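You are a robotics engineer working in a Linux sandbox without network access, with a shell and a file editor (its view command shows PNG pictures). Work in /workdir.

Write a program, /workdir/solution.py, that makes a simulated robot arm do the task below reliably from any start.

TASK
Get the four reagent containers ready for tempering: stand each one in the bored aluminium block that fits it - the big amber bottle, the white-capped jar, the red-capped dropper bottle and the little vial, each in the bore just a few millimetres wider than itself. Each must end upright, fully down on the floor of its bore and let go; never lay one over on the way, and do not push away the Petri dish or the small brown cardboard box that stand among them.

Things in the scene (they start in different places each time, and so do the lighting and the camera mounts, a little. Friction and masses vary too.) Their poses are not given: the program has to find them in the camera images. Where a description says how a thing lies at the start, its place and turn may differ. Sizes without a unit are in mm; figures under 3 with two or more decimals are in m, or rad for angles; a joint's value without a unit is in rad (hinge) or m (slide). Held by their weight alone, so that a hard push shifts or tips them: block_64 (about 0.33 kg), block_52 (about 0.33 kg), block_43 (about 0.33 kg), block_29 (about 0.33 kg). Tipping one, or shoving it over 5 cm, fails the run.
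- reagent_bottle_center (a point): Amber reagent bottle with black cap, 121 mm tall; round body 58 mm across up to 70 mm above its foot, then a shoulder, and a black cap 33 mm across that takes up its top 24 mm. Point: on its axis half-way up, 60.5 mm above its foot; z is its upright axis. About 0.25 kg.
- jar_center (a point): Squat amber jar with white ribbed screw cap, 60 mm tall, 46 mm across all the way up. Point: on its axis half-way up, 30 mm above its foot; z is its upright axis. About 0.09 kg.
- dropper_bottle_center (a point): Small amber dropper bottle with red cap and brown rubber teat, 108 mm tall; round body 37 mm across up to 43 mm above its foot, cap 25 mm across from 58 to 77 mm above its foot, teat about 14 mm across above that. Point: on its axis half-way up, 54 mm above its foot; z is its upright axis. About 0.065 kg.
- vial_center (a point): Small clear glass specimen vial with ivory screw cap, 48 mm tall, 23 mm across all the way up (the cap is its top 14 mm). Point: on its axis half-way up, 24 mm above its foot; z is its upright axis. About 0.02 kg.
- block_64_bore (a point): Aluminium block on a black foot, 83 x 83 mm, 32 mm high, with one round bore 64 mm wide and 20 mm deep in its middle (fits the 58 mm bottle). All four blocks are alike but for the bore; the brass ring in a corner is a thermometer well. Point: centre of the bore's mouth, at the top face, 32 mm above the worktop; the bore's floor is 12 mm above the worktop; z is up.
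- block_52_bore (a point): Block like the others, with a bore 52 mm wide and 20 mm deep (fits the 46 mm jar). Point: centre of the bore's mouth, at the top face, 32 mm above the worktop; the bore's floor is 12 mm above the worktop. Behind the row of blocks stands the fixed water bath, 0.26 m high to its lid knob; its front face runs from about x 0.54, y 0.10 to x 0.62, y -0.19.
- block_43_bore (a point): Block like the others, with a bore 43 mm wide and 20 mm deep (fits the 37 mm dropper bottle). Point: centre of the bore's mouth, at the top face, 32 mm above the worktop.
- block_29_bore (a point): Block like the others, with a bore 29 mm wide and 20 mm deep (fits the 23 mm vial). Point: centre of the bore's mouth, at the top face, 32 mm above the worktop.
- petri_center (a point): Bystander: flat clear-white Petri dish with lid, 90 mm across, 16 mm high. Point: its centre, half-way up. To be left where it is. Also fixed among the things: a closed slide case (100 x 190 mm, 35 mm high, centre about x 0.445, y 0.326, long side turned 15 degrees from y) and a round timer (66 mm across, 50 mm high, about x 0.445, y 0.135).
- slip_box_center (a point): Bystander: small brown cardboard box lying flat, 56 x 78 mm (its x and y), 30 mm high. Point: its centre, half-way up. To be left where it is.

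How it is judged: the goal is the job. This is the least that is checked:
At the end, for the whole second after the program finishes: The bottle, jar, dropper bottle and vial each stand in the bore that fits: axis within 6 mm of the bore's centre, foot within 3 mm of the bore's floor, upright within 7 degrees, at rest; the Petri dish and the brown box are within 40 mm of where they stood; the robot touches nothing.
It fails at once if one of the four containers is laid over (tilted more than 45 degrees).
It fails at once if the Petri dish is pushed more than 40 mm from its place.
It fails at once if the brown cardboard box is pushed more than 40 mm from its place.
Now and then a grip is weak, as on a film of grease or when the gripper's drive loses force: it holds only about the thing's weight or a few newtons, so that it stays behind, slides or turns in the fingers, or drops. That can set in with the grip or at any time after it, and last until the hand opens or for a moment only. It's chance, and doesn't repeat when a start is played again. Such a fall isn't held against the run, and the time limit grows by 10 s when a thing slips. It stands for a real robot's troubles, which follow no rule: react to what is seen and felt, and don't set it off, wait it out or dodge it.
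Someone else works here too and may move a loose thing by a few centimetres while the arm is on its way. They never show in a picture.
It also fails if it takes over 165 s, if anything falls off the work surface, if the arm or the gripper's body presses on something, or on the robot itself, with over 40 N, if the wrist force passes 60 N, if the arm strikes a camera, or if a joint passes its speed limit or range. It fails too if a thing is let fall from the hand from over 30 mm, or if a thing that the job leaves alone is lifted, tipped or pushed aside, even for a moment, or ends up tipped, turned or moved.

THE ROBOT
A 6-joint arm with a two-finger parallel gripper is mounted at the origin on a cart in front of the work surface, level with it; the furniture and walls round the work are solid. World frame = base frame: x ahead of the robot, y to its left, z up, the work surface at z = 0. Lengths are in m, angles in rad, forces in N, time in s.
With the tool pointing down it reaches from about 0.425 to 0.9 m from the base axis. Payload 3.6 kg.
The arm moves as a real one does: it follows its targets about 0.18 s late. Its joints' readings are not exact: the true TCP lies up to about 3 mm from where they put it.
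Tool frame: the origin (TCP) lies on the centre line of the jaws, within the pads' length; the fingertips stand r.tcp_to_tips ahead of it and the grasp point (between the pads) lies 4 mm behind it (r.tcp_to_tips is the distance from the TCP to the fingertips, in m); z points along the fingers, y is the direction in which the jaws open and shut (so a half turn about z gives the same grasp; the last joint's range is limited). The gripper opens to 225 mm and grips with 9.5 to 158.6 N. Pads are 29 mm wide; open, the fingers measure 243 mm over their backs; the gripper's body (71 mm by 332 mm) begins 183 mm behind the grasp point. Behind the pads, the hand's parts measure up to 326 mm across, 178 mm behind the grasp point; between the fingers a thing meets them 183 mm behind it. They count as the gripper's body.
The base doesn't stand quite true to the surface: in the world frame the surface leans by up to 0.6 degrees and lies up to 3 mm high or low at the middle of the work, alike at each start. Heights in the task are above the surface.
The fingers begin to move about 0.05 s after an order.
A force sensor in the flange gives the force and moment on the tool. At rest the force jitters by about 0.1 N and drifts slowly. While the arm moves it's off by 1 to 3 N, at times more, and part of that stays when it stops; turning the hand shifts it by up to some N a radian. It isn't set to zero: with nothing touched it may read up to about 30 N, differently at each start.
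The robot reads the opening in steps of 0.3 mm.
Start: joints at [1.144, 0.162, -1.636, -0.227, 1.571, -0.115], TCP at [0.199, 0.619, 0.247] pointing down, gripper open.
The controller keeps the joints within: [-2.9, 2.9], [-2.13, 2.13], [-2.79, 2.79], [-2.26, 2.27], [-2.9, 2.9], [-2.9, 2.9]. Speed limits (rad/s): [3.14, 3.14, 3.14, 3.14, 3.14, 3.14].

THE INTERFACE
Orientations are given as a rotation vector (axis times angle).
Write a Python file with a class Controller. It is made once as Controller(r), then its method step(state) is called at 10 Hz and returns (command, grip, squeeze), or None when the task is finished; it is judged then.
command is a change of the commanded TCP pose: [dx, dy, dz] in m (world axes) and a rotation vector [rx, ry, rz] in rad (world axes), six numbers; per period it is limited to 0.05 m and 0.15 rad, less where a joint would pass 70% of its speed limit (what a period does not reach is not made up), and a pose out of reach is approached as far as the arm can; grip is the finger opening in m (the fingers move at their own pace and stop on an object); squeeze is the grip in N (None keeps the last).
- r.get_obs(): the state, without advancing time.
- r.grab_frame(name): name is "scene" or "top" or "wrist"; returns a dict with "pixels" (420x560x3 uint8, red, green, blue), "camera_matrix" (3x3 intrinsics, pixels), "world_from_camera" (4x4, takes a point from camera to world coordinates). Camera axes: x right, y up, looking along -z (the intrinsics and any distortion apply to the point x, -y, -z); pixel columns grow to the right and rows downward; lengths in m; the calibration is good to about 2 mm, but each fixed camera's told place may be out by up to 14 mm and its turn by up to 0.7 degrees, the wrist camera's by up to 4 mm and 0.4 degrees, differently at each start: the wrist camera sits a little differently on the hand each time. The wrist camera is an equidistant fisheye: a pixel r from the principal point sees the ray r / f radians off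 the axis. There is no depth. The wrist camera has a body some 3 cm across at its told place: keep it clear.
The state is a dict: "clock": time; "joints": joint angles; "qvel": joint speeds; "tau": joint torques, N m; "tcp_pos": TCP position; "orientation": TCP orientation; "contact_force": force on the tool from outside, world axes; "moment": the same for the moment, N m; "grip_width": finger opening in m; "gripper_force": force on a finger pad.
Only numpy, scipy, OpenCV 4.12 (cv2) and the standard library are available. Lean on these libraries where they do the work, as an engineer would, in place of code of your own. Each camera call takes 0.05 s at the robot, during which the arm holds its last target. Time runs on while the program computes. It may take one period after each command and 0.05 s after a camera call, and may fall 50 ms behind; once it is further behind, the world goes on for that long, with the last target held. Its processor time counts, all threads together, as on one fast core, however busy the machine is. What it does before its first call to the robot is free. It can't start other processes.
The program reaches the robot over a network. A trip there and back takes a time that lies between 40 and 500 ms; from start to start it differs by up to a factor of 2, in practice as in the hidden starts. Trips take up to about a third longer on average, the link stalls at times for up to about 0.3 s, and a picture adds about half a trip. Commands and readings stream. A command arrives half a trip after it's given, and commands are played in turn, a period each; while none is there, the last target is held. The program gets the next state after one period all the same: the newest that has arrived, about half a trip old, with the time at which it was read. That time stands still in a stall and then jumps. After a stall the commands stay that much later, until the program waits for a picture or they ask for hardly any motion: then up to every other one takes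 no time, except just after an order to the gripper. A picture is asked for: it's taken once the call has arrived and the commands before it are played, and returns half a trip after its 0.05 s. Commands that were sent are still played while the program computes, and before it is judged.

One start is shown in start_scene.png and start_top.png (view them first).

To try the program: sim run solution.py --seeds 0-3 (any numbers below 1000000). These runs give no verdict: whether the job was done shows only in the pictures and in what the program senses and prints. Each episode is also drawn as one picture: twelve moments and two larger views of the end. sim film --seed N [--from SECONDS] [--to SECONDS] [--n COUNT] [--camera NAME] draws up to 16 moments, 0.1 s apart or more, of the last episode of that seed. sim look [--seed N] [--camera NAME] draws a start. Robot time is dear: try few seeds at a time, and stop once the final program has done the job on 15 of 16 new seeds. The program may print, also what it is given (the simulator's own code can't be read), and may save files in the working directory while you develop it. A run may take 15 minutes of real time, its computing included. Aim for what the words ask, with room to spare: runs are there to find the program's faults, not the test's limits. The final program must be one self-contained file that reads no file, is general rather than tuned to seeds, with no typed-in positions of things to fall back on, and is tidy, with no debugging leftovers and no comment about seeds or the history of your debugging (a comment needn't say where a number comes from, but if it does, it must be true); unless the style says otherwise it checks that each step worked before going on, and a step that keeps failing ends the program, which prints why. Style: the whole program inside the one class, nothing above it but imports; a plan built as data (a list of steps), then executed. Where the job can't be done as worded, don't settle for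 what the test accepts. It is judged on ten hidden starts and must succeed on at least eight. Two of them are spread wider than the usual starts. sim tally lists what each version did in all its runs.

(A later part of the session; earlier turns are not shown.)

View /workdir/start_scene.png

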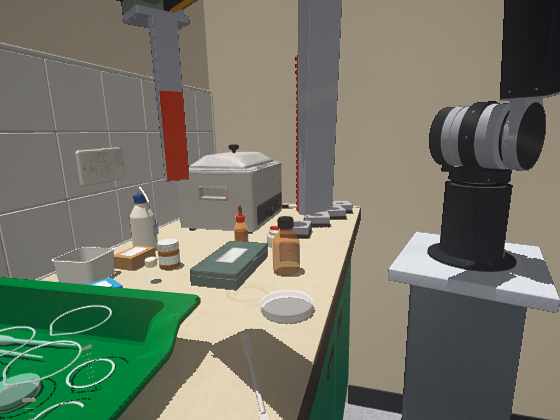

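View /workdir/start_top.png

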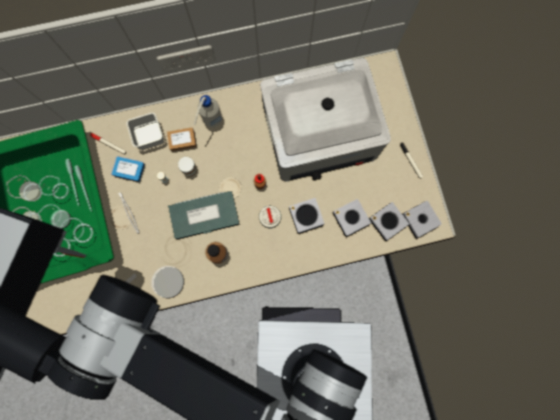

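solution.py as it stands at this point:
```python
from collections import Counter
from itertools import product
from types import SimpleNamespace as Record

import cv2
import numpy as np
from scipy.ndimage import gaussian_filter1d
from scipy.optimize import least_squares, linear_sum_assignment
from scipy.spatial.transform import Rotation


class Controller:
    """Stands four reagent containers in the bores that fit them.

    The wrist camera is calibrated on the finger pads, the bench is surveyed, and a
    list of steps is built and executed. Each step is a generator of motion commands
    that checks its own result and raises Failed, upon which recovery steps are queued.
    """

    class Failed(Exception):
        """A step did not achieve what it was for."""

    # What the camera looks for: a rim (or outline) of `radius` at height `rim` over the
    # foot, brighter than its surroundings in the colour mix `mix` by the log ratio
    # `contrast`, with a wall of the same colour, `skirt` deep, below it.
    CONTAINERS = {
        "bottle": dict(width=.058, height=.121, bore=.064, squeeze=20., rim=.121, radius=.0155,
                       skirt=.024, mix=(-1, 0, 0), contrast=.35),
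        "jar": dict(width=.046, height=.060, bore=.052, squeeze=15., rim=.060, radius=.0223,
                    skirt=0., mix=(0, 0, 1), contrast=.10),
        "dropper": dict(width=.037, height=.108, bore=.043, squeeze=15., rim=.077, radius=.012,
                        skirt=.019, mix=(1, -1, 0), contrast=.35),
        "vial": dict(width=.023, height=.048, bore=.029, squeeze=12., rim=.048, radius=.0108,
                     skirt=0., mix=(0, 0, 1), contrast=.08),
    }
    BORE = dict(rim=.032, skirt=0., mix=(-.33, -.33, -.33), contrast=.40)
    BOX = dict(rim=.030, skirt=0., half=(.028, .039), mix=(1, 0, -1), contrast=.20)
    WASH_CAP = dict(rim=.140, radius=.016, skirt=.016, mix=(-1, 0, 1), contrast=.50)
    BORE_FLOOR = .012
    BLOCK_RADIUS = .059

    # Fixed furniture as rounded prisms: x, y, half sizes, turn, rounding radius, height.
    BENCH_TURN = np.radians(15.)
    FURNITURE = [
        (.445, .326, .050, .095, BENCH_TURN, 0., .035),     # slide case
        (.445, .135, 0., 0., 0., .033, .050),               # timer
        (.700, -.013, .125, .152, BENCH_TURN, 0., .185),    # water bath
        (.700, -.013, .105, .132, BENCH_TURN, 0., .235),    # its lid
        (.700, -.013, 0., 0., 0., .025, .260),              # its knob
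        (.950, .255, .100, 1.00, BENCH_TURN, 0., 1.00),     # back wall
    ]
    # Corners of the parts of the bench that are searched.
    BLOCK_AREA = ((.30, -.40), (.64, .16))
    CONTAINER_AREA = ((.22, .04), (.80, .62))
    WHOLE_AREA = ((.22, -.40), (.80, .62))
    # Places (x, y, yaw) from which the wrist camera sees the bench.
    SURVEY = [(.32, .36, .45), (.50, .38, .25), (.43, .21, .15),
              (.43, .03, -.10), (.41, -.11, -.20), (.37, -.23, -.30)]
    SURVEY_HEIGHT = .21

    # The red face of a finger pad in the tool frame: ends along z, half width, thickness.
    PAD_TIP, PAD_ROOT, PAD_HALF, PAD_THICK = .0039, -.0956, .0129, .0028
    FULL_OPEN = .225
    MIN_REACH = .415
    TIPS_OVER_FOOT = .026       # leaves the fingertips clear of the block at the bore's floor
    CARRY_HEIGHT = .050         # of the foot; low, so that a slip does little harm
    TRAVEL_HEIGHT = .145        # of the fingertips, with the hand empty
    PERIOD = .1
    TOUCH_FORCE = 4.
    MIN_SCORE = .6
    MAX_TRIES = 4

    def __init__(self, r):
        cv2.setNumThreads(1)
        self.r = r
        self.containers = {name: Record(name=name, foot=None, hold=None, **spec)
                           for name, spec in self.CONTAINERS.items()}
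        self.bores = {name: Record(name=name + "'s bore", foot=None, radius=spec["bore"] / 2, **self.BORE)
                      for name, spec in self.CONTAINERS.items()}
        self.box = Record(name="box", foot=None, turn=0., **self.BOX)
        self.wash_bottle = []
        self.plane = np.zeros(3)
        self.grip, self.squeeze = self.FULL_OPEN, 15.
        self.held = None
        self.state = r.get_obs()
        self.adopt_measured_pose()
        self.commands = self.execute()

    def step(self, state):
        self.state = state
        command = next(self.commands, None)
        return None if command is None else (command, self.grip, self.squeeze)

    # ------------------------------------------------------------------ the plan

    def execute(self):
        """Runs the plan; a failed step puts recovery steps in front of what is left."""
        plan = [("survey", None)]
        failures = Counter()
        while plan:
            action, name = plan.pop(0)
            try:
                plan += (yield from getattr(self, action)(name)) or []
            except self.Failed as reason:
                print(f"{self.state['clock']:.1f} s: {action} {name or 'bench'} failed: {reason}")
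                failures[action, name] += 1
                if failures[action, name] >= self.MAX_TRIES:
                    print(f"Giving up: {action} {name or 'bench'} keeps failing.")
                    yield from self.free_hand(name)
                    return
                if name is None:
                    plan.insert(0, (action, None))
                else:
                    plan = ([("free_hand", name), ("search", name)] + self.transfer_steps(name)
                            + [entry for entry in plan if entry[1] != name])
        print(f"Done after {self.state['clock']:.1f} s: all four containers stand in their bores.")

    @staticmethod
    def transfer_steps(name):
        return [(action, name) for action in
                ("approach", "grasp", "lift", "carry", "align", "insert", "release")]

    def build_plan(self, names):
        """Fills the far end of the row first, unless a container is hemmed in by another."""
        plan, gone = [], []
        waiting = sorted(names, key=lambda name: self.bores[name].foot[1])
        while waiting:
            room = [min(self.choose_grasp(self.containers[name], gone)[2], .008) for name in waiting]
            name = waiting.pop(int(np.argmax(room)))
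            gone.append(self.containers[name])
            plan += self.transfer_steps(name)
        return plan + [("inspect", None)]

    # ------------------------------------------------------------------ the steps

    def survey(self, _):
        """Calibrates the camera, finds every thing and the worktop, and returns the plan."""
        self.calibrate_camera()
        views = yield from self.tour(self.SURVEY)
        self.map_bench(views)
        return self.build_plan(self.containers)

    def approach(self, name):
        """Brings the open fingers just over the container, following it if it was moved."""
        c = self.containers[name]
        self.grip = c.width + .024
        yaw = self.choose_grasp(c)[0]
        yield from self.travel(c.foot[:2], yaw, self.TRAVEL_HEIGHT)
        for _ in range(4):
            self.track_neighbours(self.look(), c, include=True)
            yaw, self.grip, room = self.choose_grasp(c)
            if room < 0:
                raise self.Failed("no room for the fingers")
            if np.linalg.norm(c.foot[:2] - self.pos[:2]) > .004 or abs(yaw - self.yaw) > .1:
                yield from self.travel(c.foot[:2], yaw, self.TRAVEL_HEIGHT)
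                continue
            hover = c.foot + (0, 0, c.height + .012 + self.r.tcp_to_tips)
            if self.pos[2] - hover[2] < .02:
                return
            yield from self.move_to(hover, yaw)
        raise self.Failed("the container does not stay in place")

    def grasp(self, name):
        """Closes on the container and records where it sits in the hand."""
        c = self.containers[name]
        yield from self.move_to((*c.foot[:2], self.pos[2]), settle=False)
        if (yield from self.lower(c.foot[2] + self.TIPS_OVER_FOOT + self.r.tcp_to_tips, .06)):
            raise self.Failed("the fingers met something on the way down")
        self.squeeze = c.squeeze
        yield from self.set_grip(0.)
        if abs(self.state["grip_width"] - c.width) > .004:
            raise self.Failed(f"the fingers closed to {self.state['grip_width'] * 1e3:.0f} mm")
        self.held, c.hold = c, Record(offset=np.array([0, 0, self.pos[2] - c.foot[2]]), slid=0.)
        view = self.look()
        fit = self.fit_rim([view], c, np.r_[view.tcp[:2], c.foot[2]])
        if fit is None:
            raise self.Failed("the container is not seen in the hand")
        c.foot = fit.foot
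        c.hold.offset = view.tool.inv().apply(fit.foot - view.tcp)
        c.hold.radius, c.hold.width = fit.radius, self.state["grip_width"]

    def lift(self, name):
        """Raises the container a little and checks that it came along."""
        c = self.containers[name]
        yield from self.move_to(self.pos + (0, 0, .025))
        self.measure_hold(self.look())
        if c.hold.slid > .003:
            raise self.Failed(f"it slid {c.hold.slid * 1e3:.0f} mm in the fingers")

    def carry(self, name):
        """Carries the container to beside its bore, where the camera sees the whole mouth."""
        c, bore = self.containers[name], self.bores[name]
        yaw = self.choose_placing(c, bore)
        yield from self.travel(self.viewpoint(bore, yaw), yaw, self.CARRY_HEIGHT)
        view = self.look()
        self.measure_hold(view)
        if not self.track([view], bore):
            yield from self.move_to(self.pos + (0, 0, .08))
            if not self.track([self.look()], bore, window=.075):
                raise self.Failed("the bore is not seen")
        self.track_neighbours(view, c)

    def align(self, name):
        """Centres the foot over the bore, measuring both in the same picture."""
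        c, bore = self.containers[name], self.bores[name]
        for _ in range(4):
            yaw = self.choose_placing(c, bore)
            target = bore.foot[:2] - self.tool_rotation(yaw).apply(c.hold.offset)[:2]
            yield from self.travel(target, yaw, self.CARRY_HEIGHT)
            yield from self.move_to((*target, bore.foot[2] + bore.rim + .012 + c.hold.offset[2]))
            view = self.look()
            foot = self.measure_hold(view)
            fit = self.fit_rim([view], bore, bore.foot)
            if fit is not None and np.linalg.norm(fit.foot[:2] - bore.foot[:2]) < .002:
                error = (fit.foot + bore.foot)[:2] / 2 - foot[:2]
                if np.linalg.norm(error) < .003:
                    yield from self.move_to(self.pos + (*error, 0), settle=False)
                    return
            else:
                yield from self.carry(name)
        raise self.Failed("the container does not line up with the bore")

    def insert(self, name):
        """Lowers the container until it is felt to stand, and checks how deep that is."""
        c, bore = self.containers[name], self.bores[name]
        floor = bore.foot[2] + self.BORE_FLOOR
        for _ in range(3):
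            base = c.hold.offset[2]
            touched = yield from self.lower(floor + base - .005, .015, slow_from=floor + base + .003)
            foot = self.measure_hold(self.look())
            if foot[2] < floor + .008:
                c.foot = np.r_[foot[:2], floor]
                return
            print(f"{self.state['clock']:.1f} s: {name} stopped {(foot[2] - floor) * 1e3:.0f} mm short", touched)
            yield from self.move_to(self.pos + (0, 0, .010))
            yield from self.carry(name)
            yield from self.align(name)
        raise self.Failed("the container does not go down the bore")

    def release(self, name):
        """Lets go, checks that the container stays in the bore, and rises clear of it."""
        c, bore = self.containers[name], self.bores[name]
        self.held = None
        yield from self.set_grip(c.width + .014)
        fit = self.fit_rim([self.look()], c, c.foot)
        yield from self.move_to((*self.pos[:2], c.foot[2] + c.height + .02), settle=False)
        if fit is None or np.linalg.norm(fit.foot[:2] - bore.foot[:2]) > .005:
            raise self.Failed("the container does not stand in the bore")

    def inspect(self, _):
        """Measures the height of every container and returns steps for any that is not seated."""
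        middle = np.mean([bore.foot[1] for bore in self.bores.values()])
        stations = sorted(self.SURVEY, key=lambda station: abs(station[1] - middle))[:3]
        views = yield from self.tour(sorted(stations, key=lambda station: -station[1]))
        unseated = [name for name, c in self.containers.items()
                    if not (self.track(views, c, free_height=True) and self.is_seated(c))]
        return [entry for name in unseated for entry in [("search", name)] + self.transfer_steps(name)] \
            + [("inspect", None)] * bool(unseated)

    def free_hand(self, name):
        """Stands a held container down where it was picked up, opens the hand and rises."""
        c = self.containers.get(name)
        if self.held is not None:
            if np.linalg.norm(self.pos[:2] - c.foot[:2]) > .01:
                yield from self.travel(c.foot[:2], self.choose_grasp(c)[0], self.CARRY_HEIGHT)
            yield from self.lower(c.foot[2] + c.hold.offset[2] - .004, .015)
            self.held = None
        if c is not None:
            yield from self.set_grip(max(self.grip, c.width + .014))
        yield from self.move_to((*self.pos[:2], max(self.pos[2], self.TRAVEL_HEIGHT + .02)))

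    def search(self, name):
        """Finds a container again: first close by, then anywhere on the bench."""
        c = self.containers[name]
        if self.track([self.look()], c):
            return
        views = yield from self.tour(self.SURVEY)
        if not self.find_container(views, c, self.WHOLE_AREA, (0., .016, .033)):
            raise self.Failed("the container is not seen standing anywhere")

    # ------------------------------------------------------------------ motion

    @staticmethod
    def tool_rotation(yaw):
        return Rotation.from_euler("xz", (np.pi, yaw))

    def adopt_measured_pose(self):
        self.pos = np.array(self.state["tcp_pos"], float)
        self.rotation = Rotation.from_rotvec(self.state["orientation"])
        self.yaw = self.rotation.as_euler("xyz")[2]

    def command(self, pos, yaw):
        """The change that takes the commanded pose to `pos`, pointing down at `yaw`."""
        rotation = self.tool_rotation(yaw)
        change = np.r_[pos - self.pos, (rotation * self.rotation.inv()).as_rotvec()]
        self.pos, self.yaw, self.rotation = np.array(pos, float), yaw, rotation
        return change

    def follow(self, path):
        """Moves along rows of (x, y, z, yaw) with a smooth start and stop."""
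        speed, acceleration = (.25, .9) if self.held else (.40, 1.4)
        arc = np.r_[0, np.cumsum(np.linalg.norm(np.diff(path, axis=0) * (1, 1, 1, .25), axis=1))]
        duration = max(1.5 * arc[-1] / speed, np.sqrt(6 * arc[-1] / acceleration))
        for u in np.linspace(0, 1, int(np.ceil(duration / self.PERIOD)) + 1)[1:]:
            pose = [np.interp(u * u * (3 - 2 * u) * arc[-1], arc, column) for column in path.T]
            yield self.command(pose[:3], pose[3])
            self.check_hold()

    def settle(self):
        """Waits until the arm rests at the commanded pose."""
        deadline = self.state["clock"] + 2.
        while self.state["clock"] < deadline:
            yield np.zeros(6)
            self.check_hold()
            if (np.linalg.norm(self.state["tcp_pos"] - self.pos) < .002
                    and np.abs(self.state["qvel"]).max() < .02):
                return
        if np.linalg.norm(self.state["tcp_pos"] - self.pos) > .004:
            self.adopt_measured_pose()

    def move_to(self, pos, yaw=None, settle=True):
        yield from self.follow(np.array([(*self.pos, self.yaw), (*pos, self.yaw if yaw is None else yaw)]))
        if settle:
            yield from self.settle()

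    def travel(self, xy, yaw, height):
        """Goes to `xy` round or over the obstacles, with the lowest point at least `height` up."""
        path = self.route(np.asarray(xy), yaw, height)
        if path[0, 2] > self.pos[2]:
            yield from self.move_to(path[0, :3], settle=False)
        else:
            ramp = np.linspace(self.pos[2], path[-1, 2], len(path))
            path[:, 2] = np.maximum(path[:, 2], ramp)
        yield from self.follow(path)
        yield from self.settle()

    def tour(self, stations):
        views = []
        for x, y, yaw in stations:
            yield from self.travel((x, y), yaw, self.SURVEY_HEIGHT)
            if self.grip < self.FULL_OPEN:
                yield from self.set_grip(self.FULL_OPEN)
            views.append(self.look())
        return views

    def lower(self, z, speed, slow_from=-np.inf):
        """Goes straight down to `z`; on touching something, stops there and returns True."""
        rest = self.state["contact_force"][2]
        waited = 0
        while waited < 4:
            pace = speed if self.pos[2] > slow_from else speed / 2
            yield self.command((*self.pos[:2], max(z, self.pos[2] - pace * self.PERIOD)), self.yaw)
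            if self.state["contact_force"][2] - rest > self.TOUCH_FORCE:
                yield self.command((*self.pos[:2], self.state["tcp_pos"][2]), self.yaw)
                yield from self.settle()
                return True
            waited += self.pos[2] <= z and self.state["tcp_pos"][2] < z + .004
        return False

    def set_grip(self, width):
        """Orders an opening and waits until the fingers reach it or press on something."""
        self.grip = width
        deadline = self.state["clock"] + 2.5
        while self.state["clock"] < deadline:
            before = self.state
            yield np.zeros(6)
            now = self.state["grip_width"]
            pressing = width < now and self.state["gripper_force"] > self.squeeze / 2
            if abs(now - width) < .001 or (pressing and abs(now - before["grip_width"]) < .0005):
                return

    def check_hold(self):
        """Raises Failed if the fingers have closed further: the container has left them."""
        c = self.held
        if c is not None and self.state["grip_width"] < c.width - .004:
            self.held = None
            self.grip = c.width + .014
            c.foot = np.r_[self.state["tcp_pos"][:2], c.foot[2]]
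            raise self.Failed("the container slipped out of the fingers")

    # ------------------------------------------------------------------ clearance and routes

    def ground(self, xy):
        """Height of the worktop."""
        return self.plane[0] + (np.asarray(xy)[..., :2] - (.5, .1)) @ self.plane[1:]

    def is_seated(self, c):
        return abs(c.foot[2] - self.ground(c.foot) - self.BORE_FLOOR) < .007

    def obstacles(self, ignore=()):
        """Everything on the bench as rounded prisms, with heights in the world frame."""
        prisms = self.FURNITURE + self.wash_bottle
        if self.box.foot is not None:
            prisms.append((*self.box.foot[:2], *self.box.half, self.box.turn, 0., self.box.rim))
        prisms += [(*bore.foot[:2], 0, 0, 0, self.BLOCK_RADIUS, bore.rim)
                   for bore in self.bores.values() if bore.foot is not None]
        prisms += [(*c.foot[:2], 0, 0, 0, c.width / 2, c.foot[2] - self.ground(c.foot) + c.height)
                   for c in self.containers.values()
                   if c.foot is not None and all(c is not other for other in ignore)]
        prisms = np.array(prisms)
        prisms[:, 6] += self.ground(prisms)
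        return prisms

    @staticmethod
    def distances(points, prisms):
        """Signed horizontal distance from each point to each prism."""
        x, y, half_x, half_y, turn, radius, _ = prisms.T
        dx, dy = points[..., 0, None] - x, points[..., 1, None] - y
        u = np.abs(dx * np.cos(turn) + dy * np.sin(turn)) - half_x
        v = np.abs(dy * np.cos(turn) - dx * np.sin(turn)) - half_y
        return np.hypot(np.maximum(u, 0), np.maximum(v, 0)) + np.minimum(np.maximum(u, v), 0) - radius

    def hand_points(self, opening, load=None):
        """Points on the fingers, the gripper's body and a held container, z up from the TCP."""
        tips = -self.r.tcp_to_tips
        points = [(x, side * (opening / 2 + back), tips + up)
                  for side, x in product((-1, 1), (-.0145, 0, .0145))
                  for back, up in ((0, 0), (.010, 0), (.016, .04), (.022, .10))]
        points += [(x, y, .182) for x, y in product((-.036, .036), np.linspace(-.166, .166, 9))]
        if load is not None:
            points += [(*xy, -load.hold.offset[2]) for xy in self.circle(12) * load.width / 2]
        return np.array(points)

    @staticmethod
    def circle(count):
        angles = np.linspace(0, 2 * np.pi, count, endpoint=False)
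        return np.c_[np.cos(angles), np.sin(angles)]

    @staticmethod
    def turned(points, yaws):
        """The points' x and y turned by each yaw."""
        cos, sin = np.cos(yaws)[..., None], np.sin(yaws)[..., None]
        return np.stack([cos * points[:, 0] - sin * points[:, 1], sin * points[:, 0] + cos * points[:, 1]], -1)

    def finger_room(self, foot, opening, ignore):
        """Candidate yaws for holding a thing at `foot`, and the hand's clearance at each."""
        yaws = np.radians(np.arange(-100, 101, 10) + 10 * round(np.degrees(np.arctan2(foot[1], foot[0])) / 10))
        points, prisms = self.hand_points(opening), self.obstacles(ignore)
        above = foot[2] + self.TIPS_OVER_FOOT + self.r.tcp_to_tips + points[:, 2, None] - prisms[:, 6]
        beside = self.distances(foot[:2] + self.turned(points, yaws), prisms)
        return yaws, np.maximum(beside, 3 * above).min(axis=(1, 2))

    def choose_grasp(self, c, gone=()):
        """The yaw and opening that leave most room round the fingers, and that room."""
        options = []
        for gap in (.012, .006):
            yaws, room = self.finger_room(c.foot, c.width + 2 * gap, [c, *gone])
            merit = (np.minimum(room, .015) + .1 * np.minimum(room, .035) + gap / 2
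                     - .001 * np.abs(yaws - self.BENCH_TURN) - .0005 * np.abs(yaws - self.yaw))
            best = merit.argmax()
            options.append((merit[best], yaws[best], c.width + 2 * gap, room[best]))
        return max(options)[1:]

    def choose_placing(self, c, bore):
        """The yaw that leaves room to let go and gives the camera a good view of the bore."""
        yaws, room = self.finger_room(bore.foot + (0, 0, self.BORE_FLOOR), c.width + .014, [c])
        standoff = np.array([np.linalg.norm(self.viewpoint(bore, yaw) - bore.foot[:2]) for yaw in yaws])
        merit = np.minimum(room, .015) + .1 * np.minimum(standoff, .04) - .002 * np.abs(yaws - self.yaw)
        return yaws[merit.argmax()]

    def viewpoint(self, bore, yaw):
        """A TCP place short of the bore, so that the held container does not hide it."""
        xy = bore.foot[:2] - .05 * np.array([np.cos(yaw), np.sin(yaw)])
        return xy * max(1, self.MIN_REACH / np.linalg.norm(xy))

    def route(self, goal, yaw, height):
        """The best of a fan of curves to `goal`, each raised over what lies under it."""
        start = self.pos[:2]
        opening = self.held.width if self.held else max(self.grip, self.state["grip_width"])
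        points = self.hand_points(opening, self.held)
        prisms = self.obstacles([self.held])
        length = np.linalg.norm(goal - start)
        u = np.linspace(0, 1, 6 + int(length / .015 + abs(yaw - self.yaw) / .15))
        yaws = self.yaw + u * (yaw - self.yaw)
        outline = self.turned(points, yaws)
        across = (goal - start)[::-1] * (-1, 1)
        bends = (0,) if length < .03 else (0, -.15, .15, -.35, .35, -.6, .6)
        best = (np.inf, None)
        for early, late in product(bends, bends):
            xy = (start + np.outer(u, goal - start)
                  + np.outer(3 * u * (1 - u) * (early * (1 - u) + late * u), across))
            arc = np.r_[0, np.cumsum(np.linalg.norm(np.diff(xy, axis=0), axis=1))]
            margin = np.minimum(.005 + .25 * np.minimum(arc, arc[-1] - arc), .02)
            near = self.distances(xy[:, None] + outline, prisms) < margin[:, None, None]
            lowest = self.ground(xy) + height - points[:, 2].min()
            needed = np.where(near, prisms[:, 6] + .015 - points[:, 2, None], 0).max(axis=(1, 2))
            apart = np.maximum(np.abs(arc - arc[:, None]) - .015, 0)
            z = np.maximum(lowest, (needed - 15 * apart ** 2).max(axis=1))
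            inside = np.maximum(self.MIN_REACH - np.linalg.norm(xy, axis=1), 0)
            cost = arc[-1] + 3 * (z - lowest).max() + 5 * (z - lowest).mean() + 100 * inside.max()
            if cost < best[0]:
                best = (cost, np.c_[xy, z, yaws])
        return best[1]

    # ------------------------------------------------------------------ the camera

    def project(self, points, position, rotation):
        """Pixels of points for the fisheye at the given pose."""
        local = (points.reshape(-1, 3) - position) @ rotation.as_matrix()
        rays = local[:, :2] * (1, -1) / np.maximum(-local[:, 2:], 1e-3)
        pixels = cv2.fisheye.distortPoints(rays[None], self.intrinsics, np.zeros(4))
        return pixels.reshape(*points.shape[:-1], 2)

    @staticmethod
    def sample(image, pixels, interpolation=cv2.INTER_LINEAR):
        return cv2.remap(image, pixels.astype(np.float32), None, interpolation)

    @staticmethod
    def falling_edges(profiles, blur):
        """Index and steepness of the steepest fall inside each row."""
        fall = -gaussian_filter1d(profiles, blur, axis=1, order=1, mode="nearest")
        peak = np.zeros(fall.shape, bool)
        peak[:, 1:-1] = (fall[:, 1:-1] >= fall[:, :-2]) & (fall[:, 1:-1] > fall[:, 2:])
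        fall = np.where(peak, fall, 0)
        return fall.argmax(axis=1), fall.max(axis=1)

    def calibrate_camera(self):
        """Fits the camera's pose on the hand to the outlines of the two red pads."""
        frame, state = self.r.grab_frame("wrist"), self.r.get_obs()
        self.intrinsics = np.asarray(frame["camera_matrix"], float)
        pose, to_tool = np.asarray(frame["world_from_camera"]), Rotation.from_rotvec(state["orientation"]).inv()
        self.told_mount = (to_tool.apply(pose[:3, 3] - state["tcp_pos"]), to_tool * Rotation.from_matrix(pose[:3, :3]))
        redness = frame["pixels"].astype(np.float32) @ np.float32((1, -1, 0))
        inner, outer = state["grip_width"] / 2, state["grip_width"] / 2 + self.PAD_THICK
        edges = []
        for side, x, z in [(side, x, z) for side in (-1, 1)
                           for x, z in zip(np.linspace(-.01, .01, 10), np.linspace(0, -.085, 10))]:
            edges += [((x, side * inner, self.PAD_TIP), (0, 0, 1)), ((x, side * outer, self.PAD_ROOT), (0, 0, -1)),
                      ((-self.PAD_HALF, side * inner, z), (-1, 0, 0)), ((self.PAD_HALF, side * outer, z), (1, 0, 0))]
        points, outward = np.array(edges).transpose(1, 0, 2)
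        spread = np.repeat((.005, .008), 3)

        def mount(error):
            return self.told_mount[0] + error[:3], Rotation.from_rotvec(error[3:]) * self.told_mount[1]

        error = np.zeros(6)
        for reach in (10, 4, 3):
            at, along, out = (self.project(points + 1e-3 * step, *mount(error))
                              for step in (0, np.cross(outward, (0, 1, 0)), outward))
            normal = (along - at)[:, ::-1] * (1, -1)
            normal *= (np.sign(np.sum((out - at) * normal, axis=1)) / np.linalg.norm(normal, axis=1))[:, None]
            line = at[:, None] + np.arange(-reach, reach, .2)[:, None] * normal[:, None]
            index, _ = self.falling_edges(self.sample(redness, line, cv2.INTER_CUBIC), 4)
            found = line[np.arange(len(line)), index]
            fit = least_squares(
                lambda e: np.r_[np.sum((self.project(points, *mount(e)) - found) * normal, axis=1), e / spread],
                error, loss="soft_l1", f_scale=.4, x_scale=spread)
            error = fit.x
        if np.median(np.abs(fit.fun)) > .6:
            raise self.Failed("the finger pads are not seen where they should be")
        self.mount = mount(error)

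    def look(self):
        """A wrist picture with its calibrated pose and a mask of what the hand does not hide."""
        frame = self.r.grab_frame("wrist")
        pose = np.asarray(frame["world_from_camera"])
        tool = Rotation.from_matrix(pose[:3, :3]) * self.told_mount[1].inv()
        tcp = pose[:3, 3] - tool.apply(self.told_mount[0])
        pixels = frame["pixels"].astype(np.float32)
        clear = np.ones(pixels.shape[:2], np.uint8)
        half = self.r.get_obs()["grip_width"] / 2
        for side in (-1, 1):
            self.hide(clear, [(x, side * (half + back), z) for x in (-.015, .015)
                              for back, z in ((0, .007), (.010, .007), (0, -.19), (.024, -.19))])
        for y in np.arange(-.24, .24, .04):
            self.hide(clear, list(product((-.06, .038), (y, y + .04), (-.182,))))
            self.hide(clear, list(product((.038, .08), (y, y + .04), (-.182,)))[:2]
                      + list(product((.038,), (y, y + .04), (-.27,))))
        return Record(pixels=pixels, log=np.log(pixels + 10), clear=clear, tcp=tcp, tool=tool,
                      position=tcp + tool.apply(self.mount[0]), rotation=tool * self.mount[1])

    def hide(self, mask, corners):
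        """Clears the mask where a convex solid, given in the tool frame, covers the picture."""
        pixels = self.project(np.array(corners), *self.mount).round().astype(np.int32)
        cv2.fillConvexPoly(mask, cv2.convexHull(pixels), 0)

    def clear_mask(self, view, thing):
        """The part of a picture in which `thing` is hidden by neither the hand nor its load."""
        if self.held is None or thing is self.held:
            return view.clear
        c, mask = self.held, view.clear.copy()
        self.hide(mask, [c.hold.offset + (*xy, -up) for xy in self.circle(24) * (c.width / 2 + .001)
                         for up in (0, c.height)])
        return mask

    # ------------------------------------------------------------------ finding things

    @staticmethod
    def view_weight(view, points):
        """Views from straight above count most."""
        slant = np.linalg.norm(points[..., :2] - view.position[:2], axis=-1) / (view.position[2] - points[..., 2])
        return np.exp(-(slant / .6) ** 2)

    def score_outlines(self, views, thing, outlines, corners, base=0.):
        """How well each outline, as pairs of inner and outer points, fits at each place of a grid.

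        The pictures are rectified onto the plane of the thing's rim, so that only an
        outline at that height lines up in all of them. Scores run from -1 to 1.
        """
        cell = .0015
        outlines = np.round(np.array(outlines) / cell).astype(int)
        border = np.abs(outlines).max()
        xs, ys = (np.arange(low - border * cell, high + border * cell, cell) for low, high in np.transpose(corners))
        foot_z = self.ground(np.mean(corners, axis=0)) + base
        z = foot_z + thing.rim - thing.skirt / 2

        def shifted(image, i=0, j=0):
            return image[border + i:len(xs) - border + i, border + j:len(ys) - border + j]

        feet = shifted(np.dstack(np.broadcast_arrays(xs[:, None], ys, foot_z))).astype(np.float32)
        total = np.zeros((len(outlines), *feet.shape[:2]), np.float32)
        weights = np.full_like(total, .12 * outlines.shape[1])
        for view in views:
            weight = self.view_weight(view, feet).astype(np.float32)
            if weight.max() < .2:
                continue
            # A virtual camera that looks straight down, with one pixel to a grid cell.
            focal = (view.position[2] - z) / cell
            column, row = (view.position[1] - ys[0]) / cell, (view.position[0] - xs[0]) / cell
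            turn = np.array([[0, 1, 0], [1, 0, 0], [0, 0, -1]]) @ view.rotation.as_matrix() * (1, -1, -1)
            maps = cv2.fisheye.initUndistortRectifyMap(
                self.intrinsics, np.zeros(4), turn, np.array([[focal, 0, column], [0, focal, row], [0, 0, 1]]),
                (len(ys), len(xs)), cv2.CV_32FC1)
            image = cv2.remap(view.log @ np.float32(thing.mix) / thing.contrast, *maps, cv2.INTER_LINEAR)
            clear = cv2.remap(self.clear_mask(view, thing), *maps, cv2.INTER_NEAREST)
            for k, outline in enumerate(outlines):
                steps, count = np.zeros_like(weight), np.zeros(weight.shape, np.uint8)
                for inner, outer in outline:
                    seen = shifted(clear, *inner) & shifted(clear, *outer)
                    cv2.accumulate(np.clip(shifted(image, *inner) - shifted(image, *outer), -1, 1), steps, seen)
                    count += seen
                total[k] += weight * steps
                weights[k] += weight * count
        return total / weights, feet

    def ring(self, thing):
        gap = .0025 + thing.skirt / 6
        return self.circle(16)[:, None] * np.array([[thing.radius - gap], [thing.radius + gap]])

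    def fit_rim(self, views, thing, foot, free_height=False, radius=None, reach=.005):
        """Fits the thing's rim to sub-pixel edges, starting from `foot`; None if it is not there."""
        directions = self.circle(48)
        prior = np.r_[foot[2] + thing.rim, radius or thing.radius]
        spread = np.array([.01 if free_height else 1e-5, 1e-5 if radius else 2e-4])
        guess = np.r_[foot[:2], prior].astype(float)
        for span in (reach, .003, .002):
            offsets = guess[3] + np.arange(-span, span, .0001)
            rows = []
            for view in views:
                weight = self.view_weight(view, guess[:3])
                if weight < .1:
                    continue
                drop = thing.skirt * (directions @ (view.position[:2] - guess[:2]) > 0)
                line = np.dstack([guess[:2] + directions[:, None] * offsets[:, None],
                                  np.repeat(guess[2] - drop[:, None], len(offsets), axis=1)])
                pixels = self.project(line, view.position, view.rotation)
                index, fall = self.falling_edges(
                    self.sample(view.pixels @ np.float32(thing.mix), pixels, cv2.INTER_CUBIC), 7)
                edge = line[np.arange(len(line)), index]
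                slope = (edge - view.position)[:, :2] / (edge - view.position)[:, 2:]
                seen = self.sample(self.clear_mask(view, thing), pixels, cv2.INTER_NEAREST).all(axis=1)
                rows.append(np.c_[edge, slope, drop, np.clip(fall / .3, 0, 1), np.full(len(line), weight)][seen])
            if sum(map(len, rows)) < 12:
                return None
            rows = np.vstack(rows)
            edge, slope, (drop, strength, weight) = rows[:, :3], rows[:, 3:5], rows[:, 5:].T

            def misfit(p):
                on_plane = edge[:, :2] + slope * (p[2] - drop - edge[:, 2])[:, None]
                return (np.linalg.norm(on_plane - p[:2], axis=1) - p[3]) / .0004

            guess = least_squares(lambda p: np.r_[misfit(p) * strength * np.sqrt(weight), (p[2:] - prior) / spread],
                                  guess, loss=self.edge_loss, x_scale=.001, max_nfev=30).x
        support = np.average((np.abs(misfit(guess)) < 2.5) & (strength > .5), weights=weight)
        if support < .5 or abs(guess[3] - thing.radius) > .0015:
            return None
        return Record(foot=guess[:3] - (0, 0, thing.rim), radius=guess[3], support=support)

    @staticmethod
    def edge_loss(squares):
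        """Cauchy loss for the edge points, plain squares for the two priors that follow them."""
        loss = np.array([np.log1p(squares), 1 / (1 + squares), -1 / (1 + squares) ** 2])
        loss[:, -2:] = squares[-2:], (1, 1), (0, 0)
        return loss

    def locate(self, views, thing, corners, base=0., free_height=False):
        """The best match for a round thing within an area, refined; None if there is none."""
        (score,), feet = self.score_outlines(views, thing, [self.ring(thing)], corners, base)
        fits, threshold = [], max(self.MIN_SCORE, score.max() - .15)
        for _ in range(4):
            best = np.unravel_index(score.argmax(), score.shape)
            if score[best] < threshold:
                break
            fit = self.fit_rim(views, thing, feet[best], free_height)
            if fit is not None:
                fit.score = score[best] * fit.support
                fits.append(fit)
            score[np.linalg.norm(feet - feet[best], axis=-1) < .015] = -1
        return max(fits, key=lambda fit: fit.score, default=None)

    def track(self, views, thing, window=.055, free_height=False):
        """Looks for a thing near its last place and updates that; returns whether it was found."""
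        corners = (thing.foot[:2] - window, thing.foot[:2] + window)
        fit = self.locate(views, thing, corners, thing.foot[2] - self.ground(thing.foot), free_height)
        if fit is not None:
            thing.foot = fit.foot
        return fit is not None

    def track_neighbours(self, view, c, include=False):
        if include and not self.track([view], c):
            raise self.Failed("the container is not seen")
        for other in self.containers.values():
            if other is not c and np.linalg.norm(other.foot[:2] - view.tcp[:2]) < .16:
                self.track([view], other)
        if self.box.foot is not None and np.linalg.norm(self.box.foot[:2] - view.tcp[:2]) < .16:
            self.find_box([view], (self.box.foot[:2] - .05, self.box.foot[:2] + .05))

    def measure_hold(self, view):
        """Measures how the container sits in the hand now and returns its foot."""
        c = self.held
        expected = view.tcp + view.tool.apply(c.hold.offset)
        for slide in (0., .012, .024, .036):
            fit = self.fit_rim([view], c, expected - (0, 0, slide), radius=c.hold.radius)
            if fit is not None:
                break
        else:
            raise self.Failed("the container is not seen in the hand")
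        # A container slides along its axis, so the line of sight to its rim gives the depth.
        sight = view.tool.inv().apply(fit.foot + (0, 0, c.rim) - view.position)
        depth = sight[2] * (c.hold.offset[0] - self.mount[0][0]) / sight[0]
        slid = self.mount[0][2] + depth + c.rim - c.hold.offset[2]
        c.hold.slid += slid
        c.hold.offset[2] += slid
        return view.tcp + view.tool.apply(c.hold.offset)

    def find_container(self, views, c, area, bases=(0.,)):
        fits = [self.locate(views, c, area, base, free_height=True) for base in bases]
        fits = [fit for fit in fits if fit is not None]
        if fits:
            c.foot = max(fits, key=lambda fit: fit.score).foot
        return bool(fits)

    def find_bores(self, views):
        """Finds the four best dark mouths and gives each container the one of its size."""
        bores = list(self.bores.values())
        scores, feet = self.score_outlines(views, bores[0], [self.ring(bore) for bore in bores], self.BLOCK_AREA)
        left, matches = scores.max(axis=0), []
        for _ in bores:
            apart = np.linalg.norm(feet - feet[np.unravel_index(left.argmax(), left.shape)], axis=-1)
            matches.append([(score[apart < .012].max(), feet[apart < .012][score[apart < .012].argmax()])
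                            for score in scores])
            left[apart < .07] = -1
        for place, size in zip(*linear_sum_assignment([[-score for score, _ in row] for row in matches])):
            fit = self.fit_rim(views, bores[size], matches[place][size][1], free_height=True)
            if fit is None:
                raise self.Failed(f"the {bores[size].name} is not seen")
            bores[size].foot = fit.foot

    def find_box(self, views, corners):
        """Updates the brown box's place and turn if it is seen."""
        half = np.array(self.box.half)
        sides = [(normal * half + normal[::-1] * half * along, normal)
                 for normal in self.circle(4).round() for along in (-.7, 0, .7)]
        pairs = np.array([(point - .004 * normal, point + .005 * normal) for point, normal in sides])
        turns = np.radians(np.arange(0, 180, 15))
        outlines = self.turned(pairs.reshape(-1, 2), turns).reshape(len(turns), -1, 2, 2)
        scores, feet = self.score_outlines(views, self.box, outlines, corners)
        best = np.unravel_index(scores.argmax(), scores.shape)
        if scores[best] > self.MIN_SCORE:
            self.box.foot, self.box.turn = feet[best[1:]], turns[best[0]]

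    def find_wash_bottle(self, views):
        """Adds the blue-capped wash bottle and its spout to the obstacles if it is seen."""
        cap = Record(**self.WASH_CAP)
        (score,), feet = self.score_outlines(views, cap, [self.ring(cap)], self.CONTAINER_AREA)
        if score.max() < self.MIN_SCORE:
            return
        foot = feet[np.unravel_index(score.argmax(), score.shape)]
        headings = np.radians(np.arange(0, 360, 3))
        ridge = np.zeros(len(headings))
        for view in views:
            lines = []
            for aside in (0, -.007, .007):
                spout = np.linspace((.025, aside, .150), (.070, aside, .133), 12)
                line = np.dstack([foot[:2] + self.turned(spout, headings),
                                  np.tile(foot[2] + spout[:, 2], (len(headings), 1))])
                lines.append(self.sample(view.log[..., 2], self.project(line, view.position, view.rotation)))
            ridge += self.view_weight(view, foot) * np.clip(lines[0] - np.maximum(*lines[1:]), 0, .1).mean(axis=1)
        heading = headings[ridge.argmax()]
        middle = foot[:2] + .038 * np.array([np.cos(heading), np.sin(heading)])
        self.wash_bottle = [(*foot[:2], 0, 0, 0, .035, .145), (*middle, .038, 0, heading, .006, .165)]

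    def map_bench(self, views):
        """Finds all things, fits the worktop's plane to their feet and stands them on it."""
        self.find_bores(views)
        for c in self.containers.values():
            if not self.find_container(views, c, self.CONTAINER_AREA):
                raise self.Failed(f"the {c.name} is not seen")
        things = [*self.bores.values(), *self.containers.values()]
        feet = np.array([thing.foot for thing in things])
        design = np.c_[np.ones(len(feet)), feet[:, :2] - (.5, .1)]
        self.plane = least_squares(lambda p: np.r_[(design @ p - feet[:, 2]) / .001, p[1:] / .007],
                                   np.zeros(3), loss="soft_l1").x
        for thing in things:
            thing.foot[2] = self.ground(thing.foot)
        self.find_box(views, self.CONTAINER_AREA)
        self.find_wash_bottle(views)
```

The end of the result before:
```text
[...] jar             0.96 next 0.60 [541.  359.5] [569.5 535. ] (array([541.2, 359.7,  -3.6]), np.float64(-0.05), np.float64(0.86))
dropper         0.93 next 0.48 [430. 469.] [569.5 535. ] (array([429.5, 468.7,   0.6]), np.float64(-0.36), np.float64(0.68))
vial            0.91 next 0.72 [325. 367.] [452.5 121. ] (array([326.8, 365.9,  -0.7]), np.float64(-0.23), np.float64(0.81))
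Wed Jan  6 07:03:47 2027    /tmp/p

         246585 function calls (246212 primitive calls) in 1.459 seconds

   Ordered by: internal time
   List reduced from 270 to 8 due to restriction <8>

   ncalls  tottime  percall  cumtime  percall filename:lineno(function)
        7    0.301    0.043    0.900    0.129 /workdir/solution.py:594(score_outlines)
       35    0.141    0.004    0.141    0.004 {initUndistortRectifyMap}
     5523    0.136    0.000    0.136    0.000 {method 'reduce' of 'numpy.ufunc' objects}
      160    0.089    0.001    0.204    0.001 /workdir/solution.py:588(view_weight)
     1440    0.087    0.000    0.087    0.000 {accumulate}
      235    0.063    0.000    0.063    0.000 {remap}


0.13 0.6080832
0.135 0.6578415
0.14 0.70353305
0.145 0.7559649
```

```bash
cd /workdir; python3 - <<'E'
s=open('solution.py').read()
s=s.replace("WASH_CAP = dict(rim=.140","WASH_CAP = dict(rim=.146")
s=s.replace('''        fits, threshold = []''','''        solid = np.array([prism for prism in self.FURNITURE + self.wash_bottle[:1] if prism[-1] > base + .01])
        likely = score > self.MIN_SCORE
        score[likely] *= self.distances(feet[likely], solid).min(axis=1) > 0
        fits, threshold = []''')
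s=s.replace('''        self.find_bores(views)
''','''        self.find_bores(views)
        self.find_wash_bottle(views)
''').replace('''        self.find_box(views, self.CONTAINER_AREA)
        self.find_wash_bottle(views)
''','''        self.find_box(views, self.CONTAINER_AREA)
''')
open('solution.py','w').write(s)
E
cat > dev/wrap.txt <<'E'


import pickle, time
_Base = Controller
class Controller(_Base):
    def __init__(s, r):
        s.frames=[]; s.log=[]; s.events=[]; s.cur=None
        class R:
            tcp_to_tips=r.tcp_to_tips
            def get_obs(_): return r.get_obs()
            def grab_frame(_,n):
                f=r.grab_frame(n); s.frames.append((f,r.get_obs(),s.cur,s.held and (s.held.name,s.held.hold.offset.copy()))); return f
        np.set_printoptions(precision=1,suppress=True,linewidth=200)
        for a in ("survey","approach","grasp","lift","carry","align","insert","release","inspect","free_hand","search"):
            def w(name,a=a,f=getattr(s,a)):
                s.cur=(a,name); s.ev(a,name)
                return (yield from f(name))
            setattr(s,a,w)
        super().__init__(R())
    def ev(s,*a): s.events.append('%.1f #%d '%(s.state['clock'],len(s.frames)-1)+' '.join(map(str,a)))
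    def fit_rim(s,views,thing,foot,*a,**k):
        f=super().fit_rim(views,thing,foot,*a,**k)
        s.ev('    fit',thing.name,f and (f.foot*1e3,'d',(f.foot-foot)*1e3,'r%.2f s%.2f'%((f.radius-thing.radius)*1e3,f.support)))
        return f
    def measure_hold(s,v):
        f=super().measure_hold(v); s.ev('    hold',f*1e3,s.held.hold.offset*1e3,'slid %.1f'%(s.held.hold.slid*1e3)); return f
    def step(s, st):
        try: c=super().step(st)
        except Exception:
            import traceback; traceback.print_exc(); print(traceback.format_exc()); c=None
        s.log.append((st,s.pos.copy(),s.yaw,s.grip,s.cur))
        if c is None or st['clock']>160:
            tag=int(abs(s.log[0][0]['contact_force'][0])*1000)
            pickle.dump((s.log,s.frames,s.events),open('/workdir/data/run_%d.pkl'%tag,'wb')); print('tag',tag,'plane',s.plane*1e3); return None
        return c
E
cat > dev/go.sh <<'E'
cd /workdir; cat solution.py dev/wrap.txt > dev/logged.py; sim run dev/logged.py --seeds $1
E
cat > dev/ev.py <<'E'
import pickle,sys
print('\n'.join(pickle.load(open(f'/workdir/data/run_{sys.argv[1]}.pkl','rb'))[2]))
E
python3 dev/off.py | head -20; time sh dev/go.sh 1; python3 dev/ev.py 1991
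```

```text
cpu 1.695916551 plane [-3.7  0.6  5.3] box [ 0.7  0.4 -0. ] 45.0 [ 748.   320.5    0.   712.5  334.1 2775.1]
bottle's bore   0.86 next 0.35 [ 430.5 -295. ] [ 474. -103.] (array([ 429.4, -295.1,   -6.4]), np.float64(-0.16), np.float64(1.0))
jar's bore      0.93 next 0.56 [ 483.  -101.5] [ 432. -292.] (array([ 483.1, -101.4,   -5.3]), np.float64(-0.04), np.float64(0.94))
dropper's bore  0.93 next 0.61 [466.5  -2.5] [484.5 -97. ] (array([466.6,  -2.4,  -4.2]), np.float64(-0.13), np.float64(0.94))
vial's bore     0.82 next 0.52 [ 421.5 -193. ] [463.5   5. ] (array([ 420.5, -193.6,   -5.2]), np.float64(-0.35), np.float64(0.84))
bottle          0.96 next 0.73 [562.  341.5] [758.5 319. ] (array([563.7, 342. ,  -2.7]), np.float64(-0.41), np.float64(0.79))
jar             0.95 next 0.63 [529. 463.] [571.  536.5] (array([530.1, 461.1,  -4. ]), np.float64(-0.2), np.float64(0.85))
dropper         0.69 next 0.48 [658.  212.5] [569.5 535. ] (array([656.6, 213.3,   5.2]), np.float64(-0.6), np.float64(0.66))
vial            0.81 next 0.71 [349.  236.5] [434.5 145. ] (array([347.3, 237.3,  -1.4]), np.float64(-0.27), np.float64(0.95))
cpu 1.2408832410000001 plane [-3.3 -4.1  8.7] box [ 0.7  0.4 -0. ] 45.0 [ 746.5  320.5    0.   711.8  336.  2722.7]
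bottle's bore   0.84 next 0.37 [ 450. -196.] [466.5  -1. ] (array([ 447.5, -196.6,   -6.9]), np.float64(-0.34), np.float64(0.91))
jar's bore      0.80 next 0.79 [ 459.  -296.5] [ 450.  -194.5] (array([ 458.1, -297.3,   -7. ]), np.float64(-0.33), np.float64(0.95))
dropper's bore  0.91 next 0.82 [459.  14.] [ 460.5 -290.5] (array([458. ,  14.3,  -3.1]), np.float64(-0.13), np.float64(0.92))
vial's bore     0.88 next 0.63 [453.  -89.5] [459.   24.5] (array([452.5, -88.1,  -2.8]), np.float64(-0.06), np.float64(0.94))
bottle          0.94 next 0.72 [652.  215.5] [754.  320.5] (array([652.5, 215.6,  -3. ]), np.float64(-0.38), np.float64(0.72))
jar             0.96 next 0.60 [541.  359.5] [569.5 535. ] (array([541.2, 359.7,  -3.6]), np.float64(-0.05), np.float64(0.86))
dropper         0.93 next 0.48 [430. 469.] [569.5 535. ] (array([429.5, 468.7,   0.6]), np.float64(-0.36), np.float64(0.68))
vial            0.91 next 0.72 [325. 367.] [452.5 121. ] (array([326.8, 365.9,  -0.7]), np.float64(-0.23), np.float64(0.81))
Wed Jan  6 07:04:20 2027    /tmp/p

seed 1: ran (45.52 s, 2.19 s of it while the program computed)
  peaks (forces smoothed over 0.04 s; joint_speed as a share of its limit): {'wrist_N': 3.37, 'joint_speed': 0.27}
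  printed:
    9.6 s: survey bench failed: the vial is not seen
    20.8 s: survey bench failed: the vial is not seen
    31.9 s: survey bench failed: the vial is not seen
    43.1 s: survey bench failed: the vial is not seen
    Giving up: survey bench keeps failing.
    tag 1991 plane [0. 0. 0.]
seed 1 drawn, picture: /workdir/pics/film_4_1.png
1 run
0.0 #-1 survey None
9.6 #6     fit vial's bore (array([ 419.1, -193.5,   -6.3]), 'd', array([-0.9, -2. , -6.3]), 'r-0.09 s0.98')
9.6 #6     fit jar's bore (array([ 482.2, -101. ,   -4.8]), 'd', array([-0.8,  0.5, -4.8]), 'r-0.19 s0.95')
9.6 #6     fit bottle's bore (array([ 429.2, -294. ,   -5.2]), 'd', array([ 0.2, -2. , -5.2]), 'r-0.12 s0.98')
9.6 #6     fit dropper's bore (array([466.9,  -2.2,  -4.2]), 'd', array([-1.1,  0.3, -4.2]), 'r-0.18 s0.87')
9.6 #6     fit bottle (array([562.8, 342. ,  -3.2]), 'd', array([ 2.3,  0.5, -3.2]), 'r-0.33 s0.79')
9.6 #6     fit jar (array([529.5, 461.6,  -3.9]), 'd', array([ 0.5,  0.1, -3.9]), 'r-0.33 s0.85')
9.6 #6     fit dropper (array([656.4, 214.1,   3.8]), 'd', array([-0.1, -1.4,  3.8]), 'r-1.18 s0.62')
9.6 #6 survey None
20.8 #13     fit jar's bore (array([ 482.6, -100.6,   -5.1]), 'd', array([-0.4, -0.6, -5.1]), 'r-0.15 s0.95')
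20.8 #13     fit vial's bore (array([ 419.3, -193.1,   -6.8]), 'd', array([-2.2, -1.6, -6.8]), 'r-0.11 s0.98')
20.8 #13     fit bottle's bore (array([ 429.3, -293.8,   -5.8]), 'd', array([-1.2, -1.8, -5.8]), 'r-0.16 s1.00')
20.8 #13     fit dropper's bore (array([467.2,  -1.7,  -4.2]), 'd', array([-0.8,  0.8, -4.2]), 'r-0.19 s0.90')
20.8 #13     fit bottle (array([563.1, 342.3,  -3.1]), 'd', array([ 1.1,  0.8, -3.1]), 'r-0.30 s0.84')
20.8 #13     fit jar (array([529.5, 462. ,  -3.2]), 'd', array([ 0.5,  0.5, -3.2]), 'r-0.40 s0.94')
20.8 #13     fit dropper (array([655.7, 213.1,  10. ]), 'd', array([-0.8, -0.9, 10. ]), 'r-0.91 s0.55')
20.8 #13 survey None
31.9 #20     fit jar's bore (array([ 482.8, -100.6,   -5.1]), 'd', array([-0.2, -0.6, -5.1]), 'r-0.20 s0.97')
31.9 #20     fit vial's bore (array([ 419.5, -193.1,   -6.7]), 'd', array([-2. , -1.6, -6.7]), 'r-0.05 s0.98')
31.9 #20     fit bottle's bore (array([ 429.3, -293.9,   -6.3]), 'd', array([-1.2, -1.9, -6.3]), 'r-0.11 s0.99')
31.9 #20     fit dropper's bore (array([467.3,  -1.8,  -4.3]), 'd', array([-0.7,  0.7, -4.3]), 'r-0.13 s0.91')
31.9 #20     fit bottle (array([563.2, 342.3,  -3.1]), 'd', array([ 2.7,  0.8, -3.1]), 'r-0.31 s0.84')
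31.9 #20     fit jar (array([529.5, 462.1,  -3.3]), 'd', array([ 0.5,  0.6, -3.3]), 'r-0.41 s0.95')
31.9 #20     fit dropper (array([655.8, 213.2,   9.6]), 'd', array([-2.2, -0.8,  9.6]), 'r-0.91 s0.55')
31.9 #20 survey None
43.1 #27     fit jar's bore (array([ 482.9, -100.7,   -4.8]), 'd', array([-0.1, -0.7, -4.8]), 'r-0.14 s0.97')
43.1 #27     fit vial's bore (array([ 419.4, -193.1,   -6.7]), 'd', array([-2.1, -1.6, -6.7]), 'r-0.10 s0.98')
43.1 #27     fit bottle's bore (array([ 429.4, -294. ,   -6.1]), 'd', array([-1.1, -2. , -6.1]), 'r-0.09 s1.00')
43.1 #27     fit dropper's bore (array([467.4,  -1.8,  -4.5]), 'd', array([-0.6,  0.7, -4.5]), 'r-0.20 s0.94')
43.1 #27     fit bottle (array([563.2, 342.2,  -3. ]), 'd', array([ 1.2,  0.7, -3. ]), 'r-0.31 s0.85')
43.1 #27     fit jar (array([529.7, 461.9,  -3.3]), 'd', array([ 0.7,  0.4, -3.3]), 'r-0.36 s0.95')
43.1 #27     fit dropper (array([656. , 213.1,   9.2]), 'd', array([-2. , -0.9,  9.2]), 'r-1.01 s0.57')
43.1 #27 free_hand None

real	1m37.619s
user	0m0.026s
sys	0m0.022s
```

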